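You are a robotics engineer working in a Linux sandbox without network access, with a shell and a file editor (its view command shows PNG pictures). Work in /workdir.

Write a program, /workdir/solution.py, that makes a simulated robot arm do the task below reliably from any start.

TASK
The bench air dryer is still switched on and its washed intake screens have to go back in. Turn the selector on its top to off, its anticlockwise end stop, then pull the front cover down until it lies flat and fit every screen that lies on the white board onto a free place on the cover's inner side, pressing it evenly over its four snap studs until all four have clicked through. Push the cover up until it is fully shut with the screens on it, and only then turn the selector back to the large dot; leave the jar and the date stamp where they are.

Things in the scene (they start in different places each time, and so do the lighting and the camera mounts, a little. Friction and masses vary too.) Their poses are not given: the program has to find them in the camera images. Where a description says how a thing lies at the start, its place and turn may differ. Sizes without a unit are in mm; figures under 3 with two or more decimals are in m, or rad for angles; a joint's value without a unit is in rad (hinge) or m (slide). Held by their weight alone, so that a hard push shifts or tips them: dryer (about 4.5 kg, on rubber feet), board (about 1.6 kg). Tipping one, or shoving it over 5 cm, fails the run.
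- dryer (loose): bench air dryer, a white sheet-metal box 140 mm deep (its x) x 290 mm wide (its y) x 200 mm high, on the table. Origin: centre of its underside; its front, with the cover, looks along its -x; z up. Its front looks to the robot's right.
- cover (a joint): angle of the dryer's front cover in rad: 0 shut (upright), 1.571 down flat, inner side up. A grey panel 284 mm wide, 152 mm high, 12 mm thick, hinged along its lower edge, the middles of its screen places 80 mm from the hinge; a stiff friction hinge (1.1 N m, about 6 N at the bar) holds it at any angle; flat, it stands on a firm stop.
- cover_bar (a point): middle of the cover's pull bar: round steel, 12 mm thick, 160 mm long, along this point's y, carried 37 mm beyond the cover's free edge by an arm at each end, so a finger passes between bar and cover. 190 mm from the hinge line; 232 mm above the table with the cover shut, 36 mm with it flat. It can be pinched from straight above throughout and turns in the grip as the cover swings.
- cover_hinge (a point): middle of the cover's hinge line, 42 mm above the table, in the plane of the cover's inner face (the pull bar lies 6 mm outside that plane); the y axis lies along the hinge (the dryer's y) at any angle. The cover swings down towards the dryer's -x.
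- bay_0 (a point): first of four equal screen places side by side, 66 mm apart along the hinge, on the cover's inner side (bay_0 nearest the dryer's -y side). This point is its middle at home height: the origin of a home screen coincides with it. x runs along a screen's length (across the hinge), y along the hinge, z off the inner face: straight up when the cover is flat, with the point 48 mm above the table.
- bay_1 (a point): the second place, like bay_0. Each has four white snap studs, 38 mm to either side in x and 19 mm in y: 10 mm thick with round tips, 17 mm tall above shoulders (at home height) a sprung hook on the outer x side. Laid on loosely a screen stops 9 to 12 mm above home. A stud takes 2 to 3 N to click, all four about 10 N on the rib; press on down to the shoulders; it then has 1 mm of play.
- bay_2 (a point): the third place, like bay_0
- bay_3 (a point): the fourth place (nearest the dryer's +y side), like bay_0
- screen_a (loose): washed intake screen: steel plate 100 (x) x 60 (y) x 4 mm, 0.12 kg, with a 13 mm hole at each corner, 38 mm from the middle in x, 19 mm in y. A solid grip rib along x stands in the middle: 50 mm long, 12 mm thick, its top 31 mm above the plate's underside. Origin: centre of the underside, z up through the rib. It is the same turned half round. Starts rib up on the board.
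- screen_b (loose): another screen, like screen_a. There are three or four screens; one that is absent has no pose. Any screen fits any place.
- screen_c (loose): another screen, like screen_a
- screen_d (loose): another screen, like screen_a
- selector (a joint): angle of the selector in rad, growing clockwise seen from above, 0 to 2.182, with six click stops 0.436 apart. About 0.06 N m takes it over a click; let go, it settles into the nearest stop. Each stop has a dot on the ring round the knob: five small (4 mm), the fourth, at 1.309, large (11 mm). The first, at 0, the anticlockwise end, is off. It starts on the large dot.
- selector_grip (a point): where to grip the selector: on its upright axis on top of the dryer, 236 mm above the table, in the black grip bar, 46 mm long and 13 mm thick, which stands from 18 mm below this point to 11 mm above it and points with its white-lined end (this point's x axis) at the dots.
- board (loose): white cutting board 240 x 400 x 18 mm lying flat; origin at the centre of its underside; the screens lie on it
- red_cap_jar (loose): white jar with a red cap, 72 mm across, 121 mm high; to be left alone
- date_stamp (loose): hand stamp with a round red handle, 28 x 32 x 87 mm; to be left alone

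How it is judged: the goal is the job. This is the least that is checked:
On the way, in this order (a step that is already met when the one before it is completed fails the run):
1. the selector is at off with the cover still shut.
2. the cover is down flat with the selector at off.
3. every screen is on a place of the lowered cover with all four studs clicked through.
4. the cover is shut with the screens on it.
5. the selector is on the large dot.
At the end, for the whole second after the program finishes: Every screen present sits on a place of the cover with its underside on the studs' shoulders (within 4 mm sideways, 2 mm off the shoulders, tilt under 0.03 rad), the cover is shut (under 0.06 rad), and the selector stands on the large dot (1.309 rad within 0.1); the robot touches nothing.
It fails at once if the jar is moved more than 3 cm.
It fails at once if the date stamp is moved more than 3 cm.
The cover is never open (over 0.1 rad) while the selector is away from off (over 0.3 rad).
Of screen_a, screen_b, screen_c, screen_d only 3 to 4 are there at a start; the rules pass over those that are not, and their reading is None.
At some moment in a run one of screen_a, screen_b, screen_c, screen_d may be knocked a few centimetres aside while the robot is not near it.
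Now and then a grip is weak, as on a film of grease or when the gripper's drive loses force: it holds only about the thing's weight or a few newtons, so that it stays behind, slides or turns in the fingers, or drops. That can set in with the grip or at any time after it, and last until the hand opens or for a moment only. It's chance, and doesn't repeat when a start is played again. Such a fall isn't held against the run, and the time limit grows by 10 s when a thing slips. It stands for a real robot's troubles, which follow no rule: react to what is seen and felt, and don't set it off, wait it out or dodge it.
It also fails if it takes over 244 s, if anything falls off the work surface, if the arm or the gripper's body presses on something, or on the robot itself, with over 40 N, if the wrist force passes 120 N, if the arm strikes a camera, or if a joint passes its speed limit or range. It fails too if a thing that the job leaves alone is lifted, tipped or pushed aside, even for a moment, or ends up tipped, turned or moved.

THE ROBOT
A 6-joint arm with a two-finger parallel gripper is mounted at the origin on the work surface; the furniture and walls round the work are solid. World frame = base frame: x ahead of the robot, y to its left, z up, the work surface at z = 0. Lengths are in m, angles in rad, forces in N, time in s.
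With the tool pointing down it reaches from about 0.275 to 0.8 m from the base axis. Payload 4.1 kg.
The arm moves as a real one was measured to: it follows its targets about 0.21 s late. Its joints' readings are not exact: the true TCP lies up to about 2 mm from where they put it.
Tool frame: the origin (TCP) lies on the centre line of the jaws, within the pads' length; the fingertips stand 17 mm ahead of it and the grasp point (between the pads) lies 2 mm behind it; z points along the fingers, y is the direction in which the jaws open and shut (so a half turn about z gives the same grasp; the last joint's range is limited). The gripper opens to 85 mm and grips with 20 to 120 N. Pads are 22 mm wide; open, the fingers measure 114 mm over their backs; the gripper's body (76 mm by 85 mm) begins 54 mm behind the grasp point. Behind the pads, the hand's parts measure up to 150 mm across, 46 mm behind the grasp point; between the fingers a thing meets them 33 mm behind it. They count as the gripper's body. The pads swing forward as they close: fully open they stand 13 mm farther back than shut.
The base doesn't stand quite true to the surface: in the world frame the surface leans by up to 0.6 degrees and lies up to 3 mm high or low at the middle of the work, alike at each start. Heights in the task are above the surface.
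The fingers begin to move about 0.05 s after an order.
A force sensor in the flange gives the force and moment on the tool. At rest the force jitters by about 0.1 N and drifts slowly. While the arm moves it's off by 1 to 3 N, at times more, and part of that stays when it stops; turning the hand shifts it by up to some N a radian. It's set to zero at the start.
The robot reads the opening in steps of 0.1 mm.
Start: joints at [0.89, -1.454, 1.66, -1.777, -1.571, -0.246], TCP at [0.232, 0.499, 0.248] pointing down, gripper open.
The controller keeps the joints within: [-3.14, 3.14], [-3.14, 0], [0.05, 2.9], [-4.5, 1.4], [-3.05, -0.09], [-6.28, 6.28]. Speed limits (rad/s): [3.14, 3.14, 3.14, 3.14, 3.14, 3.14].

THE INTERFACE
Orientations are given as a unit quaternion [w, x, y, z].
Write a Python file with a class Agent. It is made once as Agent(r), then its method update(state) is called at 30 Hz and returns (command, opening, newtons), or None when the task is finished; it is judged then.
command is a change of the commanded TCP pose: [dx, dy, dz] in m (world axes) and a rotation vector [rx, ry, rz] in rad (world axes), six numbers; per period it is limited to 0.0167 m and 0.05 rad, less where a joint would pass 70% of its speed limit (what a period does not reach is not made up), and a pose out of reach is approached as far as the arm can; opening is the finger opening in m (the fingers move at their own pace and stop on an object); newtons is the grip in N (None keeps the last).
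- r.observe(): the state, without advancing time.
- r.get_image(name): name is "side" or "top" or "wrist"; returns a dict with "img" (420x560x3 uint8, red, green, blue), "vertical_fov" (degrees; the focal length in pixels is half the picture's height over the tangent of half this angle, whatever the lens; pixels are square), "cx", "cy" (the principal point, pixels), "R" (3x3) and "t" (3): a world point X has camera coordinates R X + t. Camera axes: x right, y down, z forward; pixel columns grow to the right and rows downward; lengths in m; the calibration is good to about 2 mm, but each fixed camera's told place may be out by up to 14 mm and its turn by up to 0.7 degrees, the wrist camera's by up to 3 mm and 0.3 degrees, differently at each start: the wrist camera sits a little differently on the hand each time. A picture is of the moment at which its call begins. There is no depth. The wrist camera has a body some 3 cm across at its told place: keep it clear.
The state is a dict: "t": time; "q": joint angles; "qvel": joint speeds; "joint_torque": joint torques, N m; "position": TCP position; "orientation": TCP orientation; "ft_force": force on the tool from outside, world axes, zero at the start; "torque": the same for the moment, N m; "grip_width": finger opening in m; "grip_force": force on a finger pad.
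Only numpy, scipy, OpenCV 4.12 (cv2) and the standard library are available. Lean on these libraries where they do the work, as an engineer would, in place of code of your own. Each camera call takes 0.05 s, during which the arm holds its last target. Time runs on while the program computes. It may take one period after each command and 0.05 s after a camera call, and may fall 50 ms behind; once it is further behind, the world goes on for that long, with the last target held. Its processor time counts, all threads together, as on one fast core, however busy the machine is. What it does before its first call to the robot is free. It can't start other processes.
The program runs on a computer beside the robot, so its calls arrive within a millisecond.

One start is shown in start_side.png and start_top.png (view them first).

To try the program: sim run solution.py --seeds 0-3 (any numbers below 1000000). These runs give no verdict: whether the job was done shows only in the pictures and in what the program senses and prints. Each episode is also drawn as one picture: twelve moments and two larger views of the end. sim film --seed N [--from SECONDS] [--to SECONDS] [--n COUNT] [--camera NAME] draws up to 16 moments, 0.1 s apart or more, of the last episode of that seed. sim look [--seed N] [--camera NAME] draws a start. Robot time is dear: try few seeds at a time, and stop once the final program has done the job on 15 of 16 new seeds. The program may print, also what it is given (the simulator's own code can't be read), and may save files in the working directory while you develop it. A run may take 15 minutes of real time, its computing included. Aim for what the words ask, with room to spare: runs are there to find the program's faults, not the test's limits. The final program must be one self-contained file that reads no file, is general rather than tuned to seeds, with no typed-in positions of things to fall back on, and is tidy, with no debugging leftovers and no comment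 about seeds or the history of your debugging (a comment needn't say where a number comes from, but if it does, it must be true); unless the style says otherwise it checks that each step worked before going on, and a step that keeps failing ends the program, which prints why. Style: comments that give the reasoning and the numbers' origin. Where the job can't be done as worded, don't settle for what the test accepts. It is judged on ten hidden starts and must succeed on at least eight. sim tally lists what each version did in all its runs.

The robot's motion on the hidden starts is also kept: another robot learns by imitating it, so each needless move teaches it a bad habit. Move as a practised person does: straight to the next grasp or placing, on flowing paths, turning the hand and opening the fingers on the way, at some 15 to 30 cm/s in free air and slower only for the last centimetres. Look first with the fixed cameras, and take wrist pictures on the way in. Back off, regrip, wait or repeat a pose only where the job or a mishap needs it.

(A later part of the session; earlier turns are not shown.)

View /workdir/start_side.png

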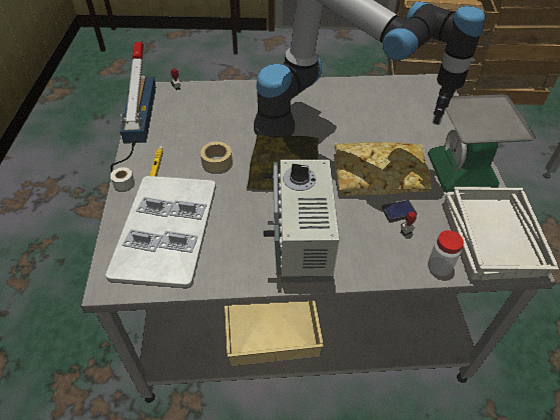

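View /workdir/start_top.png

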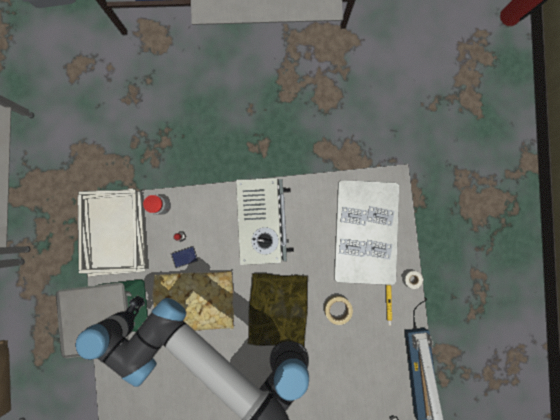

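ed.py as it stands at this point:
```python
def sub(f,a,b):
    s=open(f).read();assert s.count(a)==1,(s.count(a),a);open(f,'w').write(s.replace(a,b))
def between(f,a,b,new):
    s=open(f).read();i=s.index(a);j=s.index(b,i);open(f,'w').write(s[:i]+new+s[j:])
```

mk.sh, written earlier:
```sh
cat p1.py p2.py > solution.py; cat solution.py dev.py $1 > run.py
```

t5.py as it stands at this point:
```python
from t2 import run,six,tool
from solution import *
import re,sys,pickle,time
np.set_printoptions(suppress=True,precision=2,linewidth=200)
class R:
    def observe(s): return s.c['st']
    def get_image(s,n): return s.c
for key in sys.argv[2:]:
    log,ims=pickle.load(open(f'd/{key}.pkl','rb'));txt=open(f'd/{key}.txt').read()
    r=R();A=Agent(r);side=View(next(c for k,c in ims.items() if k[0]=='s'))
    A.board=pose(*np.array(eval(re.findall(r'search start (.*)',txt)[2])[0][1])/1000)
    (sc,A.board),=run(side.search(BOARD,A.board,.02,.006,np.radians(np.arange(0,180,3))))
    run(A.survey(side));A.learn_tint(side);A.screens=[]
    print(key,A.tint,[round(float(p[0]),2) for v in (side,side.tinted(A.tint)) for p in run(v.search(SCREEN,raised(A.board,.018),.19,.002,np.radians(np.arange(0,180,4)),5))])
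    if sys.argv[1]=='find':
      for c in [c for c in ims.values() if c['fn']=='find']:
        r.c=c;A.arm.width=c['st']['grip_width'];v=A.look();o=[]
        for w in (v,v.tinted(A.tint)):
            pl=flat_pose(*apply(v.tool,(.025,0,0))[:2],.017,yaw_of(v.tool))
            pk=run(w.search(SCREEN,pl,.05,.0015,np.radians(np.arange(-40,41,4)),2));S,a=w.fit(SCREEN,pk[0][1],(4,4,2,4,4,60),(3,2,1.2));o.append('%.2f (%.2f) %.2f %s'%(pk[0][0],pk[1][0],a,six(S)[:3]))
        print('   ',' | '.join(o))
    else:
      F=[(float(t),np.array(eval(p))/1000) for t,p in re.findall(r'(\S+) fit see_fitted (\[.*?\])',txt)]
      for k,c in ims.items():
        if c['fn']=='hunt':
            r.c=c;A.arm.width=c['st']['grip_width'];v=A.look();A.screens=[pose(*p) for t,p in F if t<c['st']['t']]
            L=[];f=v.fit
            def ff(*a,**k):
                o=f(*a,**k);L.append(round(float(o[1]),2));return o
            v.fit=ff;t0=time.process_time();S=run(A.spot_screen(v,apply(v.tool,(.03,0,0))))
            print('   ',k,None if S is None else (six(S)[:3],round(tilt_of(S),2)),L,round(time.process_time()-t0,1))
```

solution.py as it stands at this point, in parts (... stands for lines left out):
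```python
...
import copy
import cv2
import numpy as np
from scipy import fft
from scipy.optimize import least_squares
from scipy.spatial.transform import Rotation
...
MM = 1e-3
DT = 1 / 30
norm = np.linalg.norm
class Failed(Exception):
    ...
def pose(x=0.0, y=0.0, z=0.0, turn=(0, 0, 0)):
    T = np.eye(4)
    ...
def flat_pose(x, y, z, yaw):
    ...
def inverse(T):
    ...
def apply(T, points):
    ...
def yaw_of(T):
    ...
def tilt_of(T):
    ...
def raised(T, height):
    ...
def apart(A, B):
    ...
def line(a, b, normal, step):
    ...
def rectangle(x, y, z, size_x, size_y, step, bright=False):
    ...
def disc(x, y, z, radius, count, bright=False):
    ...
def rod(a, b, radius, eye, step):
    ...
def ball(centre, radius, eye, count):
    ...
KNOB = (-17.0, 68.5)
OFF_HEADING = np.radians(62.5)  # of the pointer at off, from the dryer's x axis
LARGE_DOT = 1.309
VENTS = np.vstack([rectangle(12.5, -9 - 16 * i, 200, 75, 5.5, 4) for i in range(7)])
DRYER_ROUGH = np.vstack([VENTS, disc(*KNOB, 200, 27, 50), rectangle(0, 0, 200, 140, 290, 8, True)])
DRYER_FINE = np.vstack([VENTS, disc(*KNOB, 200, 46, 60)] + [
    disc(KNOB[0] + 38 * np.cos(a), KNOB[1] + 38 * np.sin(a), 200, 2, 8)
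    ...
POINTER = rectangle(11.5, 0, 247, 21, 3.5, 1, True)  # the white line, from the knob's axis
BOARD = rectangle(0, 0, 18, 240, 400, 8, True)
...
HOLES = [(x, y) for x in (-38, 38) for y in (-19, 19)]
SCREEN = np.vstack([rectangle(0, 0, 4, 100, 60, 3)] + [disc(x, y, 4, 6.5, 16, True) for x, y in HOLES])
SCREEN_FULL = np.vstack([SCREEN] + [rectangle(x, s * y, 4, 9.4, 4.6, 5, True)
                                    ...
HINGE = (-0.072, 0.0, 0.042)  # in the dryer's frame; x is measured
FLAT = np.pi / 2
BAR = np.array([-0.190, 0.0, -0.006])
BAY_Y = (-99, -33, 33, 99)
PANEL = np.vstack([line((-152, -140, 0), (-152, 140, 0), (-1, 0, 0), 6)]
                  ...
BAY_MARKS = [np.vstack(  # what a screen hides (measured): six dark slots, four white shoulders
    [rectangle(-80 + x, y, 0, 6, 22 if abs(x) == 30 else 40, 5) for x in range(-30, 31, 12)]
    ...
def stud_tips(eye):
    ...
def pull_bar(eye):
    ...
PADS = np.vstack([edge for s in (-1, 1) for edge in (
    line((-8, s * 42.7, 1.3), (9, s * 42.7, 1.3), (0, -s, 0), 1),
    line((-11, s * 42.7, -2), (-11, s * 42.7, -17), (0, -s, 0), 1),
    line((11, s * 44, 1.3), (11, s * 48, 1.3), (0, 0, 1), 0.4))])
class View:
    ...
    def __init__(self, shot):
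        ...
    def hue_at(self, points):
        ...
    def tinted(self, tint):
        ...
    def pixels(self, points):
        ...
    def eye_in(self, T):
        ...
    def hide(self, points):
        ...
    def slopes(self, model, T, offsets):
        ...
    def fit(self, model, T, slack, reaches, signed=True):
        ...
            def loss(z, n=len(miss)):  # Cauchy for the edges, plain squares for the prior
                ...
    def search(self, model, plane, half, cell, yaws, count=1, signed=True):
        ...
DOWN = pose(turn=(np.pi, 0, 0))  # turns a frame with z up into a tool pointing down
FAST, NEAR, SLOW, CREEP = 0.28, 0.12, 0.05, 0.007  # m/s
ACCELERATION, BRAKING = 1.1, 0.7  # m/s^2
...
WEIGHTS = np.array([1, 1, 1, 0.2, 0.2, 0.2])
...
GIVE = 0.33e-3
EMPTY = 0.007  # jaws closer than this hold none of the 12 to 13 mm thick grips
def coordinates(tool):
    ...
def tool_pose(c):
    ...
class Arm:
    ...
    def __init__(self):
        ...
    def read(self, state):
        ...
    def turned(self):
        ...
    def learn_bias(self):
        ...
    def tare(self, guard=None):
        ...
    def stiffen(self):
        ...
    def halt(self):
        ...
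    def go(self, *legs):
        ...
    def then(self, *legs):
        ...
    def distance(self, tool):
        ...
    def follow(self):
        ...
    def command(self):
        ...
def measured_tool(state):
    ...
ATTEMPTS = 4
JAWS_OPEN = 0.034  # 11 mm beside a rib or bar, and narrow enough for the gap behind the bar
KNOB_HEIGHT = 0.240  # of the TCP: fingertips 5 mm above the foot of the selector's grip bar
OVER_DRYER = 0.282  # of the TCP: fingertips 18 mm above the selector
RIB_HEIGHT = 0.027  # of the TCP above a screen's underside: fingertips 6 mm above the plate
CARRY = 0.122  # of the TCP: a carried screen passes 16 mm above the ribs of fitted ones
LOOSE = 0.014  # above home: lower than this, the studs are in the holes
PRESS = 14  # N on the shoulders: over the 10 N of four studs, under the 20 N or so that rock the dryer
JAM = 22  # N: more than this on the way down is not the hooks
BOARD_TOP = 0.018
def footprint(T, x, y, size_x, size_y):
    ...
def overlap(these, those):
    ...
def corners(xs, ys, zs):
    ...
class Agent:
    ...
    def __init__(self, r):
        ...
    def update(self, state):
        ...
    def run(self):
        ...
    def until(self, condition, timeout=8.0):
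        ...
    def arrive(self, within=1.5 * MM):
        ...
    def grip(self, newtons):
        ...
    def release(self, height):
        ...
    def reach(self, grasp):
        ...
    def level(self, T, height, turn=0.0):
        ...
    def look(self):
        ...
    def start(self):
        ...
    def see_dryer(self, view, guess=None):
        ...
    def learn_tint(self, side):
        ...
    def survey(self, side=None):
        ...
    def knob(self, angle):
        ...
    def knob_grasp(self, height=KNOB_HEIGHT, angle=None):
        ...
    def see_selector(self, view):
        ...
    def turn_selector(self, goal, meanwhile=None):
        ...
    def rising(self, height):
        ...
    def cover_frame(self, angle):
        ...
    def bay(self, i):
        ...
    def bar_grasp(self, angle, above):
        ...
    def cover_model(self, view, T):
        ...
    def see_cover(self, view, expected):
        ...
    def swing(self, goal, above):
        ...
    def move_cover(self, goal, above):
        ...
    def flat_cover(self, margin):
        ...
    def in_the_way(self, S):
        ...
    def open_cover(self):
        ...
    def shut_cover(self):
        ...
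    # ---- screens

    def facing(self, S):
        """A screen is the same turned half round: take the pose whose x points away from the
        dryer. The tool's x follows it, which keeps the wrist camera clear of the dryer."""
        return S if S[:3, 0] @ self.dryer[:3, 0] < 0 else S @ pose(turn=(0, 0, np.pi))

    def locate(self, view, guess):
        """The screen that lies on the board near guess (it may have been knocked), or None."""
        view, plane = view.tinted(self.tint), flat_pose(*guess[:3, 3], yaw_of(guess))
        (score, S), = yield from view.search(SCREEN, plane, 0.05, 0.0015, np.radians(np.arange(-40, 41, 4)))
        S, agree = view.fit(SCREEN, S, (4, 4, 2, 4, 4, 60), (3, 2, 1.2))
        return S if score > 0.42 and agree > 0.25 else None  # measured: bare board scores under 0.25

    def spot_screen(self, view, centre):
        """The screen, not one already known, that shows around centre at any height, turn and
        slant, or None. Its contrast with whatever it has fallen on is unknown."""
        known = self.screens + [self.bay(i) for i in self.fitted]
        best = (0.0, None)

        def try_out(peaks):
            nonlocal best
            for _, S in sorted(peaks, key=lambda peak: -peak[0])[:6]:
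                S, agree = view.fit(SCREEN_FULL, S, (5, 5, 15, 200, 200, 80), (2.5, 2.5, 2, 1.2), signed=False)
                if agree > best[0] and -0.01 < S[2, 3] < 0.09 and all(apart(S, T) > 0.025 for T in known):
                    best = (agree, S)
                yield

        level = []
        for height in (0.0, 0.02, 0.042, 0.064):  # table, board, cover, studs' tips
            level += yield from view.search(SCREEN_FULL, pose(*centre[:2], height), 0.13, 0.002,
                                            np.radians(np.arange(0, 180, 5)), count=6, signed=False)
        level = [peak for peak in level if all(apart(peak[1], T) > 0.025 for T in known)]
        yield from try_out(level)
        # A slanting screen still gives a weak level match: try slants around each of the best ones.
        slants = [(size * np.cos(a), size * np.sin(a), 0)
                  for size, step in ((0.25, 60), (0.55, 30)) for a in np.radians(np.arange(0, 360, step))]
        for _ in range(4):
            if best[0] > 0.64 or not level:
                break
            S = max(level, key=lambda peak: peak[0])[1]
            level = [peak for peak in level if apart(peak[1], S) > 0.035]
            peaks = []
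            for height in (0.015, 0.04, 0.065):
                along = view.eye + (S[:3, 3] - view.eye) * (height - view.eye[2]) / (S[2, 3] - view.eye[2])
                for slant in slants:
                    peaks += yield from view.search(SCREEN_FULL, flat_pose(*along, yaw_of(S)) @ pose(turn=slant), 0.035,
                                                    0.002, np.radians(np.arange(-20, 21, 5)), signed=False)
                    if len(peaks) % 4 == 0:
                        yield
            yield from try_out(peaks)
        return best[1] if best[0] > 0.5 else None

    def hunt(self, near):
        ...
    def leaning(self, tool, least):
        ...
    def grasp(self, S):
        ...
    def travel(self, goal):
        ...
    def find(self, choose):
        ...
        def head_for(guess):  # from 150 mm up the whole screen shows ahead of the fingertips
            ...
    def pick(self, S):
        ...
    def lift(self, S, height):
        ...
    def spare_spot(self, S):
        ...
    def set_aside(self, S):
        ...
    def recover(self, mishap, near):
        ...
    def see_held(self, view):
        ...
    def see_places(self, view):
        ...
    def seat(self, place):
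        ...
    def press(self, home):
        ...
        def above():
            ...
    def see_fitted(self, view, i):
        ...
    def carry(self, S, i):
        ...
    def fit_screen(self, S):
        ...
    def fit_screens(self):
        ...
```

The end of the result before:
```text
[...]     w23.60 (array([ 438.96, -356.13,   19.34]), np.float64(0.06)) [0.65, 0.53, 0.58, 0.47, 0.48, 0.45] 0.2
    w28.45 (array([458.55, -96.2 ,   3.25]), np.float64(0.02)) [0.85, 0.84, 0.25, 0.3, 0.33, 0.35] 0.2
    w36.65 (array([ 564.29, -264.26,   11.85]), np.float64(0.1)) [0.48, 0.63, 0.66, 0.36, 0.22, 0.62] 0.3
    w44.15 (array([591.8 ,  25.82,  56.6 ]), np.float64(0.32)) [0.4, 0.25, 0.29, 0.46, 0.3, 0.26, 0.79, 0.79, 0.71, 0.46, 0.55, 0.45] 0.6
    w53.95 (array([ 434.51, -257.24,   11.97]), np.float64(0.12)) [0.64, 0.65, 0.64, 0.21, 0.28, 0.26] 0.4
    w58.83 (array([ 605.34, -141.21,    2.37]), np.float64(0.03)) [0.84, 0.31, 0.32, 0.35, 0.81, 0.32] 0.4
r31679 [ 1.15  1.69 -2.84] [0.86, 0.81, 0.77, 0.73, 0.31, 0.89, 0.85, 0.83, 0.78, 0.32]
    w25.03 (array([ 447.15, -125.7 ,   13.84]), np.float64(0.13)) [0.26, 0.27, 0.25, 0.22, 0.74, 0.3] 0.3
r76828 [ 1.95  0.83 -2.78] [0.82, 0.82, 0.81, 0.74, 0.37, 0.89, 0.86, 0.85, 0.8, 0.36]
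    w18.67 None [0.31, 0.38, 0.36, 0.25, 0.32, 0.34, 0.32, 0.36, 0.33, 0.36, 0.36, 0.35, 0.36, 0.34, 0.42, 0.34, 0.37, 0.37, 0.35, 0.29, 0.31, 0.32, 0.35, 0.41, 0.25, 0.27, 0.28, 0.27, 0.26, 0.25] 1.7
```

```bash
cd /workdir; python3 -c "
import pickle,cv2,numpy as np
ims=pickle.load(open('d/r76828.pkl','rb'))[1]
a=ims['w18.67']['img'][0:220,150:400,::-1];b=[c for k,c in ims.items() if k[0]=='s'][-1]['img'][130:300,150:343,::-1]
cv2.imwrite('d/o.png',np.hstack([cv2.resize(x,(800,704),interpolation=cv2.INTER_CUBIC) for x in (a,b)]))"
```

View /workdir/d/o.png

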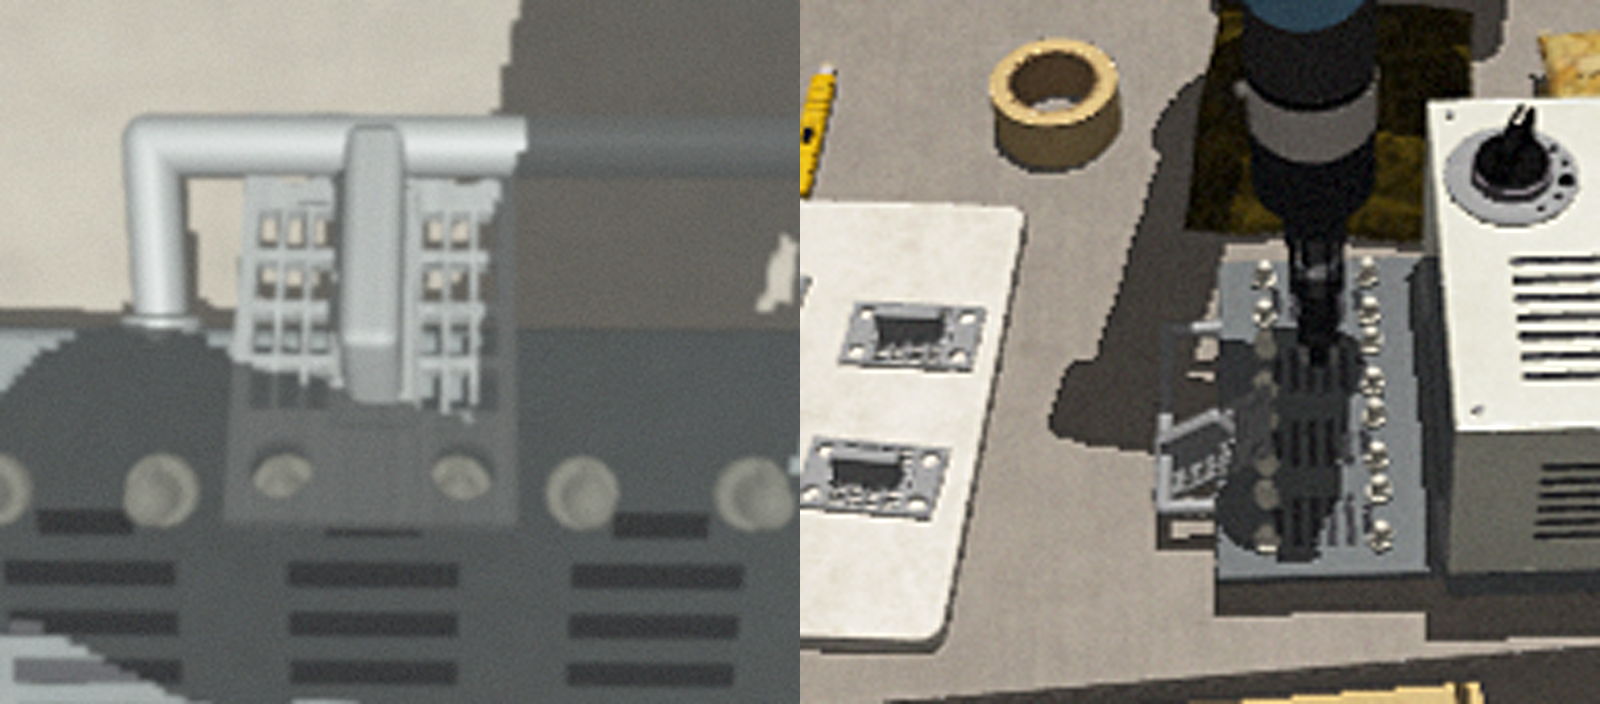

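```bash
cd /workdir; python3 - <<'E'
from ed import *
sub('p2.py','''        # A slanting screen still gives''','''        if best[0] < 0.64 and self.cover > 1:  # it may have slid in behind the bar, over the panel's edge
            y = apply(inverse(self.hinge), centre)[1]
            wedged = []
            for slope in (0.4, 0.55, 0.7):
                wedged += yield from view.search(SCREEN_FULL, self.hinge @ pose(-0.152, y, 0.002, (0, -slope, 0)), 0.1,
                                                 0.002, np.radians(np.arange(-40, 41, 5)), count=2, signed=False)
            yield from try_out(wedged)
        # Any slanting screen still gives''')
between('p2.py','    def locate(','    def spot_screen','''    def locate(self, view, guess):
        """The screen that lies at or near guess, or None."""
        tinted, plane = view.tinted(self.tint), flat_pose(*guess[:3, 3], yaw_of(guess))
        (score, S), = yield from tinted.search(SCREEN, plane, 0.05, 0.0015, np.radians(np.arange(-40, 41, 4)))
        # Measured: a screen in glare scores 0.4, a chance match up to 0.36. The latter is unlikely
        # to fall just where the side camera saw a screen.
        if score > (0.3 if apart(S, guess) < 0.015 else 0.45):
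            return tinted.fit(SCREEN, S, (4, 4, 2, 4, 4, 60), (3, 2, 1.2))[0]
        return None

''')
E
sh mk.sh inj1.py; sed -i 's/A.screens=\[\]$/A.screens=[];A.cover=1.57;A.hinge=flat_pose(*np.array(eval(re.findall(r"fit see_cover (\\[.*?\\])",txt)[0]))\/1000,float(re.findall(r"swing  at .*?(\\S+)\\] F",txt)[0])\/1000+np.pi\/2)/' t5.py; python3 t5.py hunt r76828;  sim run run.py --seeds 9,12,17,18
```

```text
r76828 [ 1.95  0.83 -2.78] [0.82, 0.82, 0.81, 0.74, 0.37, 0.89, 0.86, 0.85, 0.8, 0.36]
    w18.67 (array([556.19, -42.79,  42.94]), np.float64(0.59)) [0.31, 0.38, 0.36, 0.25, 0.32, 0.34, 0.66, 0.6, 0.44, 0.36, 0.33, 0.33] 0.3
seed 9: ran (75.68 s, 0.08 s of it while the program computed)
  peaks (forces smoothed over 0.04 s; joint_speed as a share of its limit): {'wrist_N': 26.61, 'joint_speed': 0.43}
  printed:
    inject at 17.0 -0.261
    A screen has slipped out of the fingers. Looking where it lies.
    inject at 29.5 -0.164
    A screen has slipped out of the fingers. Looking where it lies.
    inject at 42.3 -0.209
    A screen has slipped out of the fingers. Looking where it lies.
    inject at 54.9 -0.115
    A screen has slipped out of the fingers. Looking where it lies.
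    Done at 74.2 s: 4 screens fitted, cover shut, dryer on.
    KEY r89488
seed 12: ran (68.13 s, 0.05 s of it while the program computed)
  peaks (forces smoothed over 0.04 s; joint_speed as a share of its limit): {'wrist_N': 35.09, 'joint_speed': 0.45}
  printed:
    inject at 16.6 -0.205
    A screen has slipped out of the fingers. Looking where it lies.
    inject at 28.6 -0.16
    A screen has slipped out of the fingers. Looking where it lies.
    inject at 41.3 -0.112
    inject at 47.8 -0.266
    A screen has slipped out of the fingers. Looking where it lies.
    Done at 66.7 s: 4 screens fitted, cover shut, dryer on.
    KEY r15896
seed 17: ran (77.82 s, 0.12 s of it while the program computed)
  peaks (forces smoothed over 0.04 s; joint_speed as a share of its limit): {'wrist_N': 36.54, 'joint_speed': 0.45}
  printed:
    inject at 23.5 -0.205
    A screen has slipped out of the fingers. Looking where it lies.
    inject at 37.3 -0.267
    A screen has slipped out of the fingers. Looking where it lies.
    inject at 49.7 -0.11
    inject at 56.7 -0.161
    A screen has slipped out of the fingers. Looking where it lies.
    Done at 76.4 s: 4 screens fitted, cover shut, dryer on.
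    KEY r31679
seed 18: ran (38.98 s, 0.07 s of it while the program computed)
  peaks (forces smoothed over 0.04 s; joint_speed as a share of its limit): {'wrist_N': 36.08, 'joint_speed': 0.35}
  printed:
    A screen has slipped out of the fingers. Looking where it lies.
    inject at 20.6 -0.261
    A screen has slipped out of the fingers. Looking where it lies.
    A screen stands proud of its shoulders; pressing it again.
    A screen stands proud of its shoulders; pressing it again.
    A screen stands proud of its shoulders; pressing it again.
    A screen stands proud of its shoulders; pressing it again.
    Giving up at 37.5 s: a screen does not go onto its studs
    KEY r76828
seed 9 drawn, picture: /workdir/pics/film_57_9.png
seed 12 drawn, picture: /workdir/pics/film_57_12.png
seed 17 drawn, picture: /workdir/pics/film_57_17.png
seed 18 drawn, picture: /workdir/pics/film_57_18.png
4 run
```

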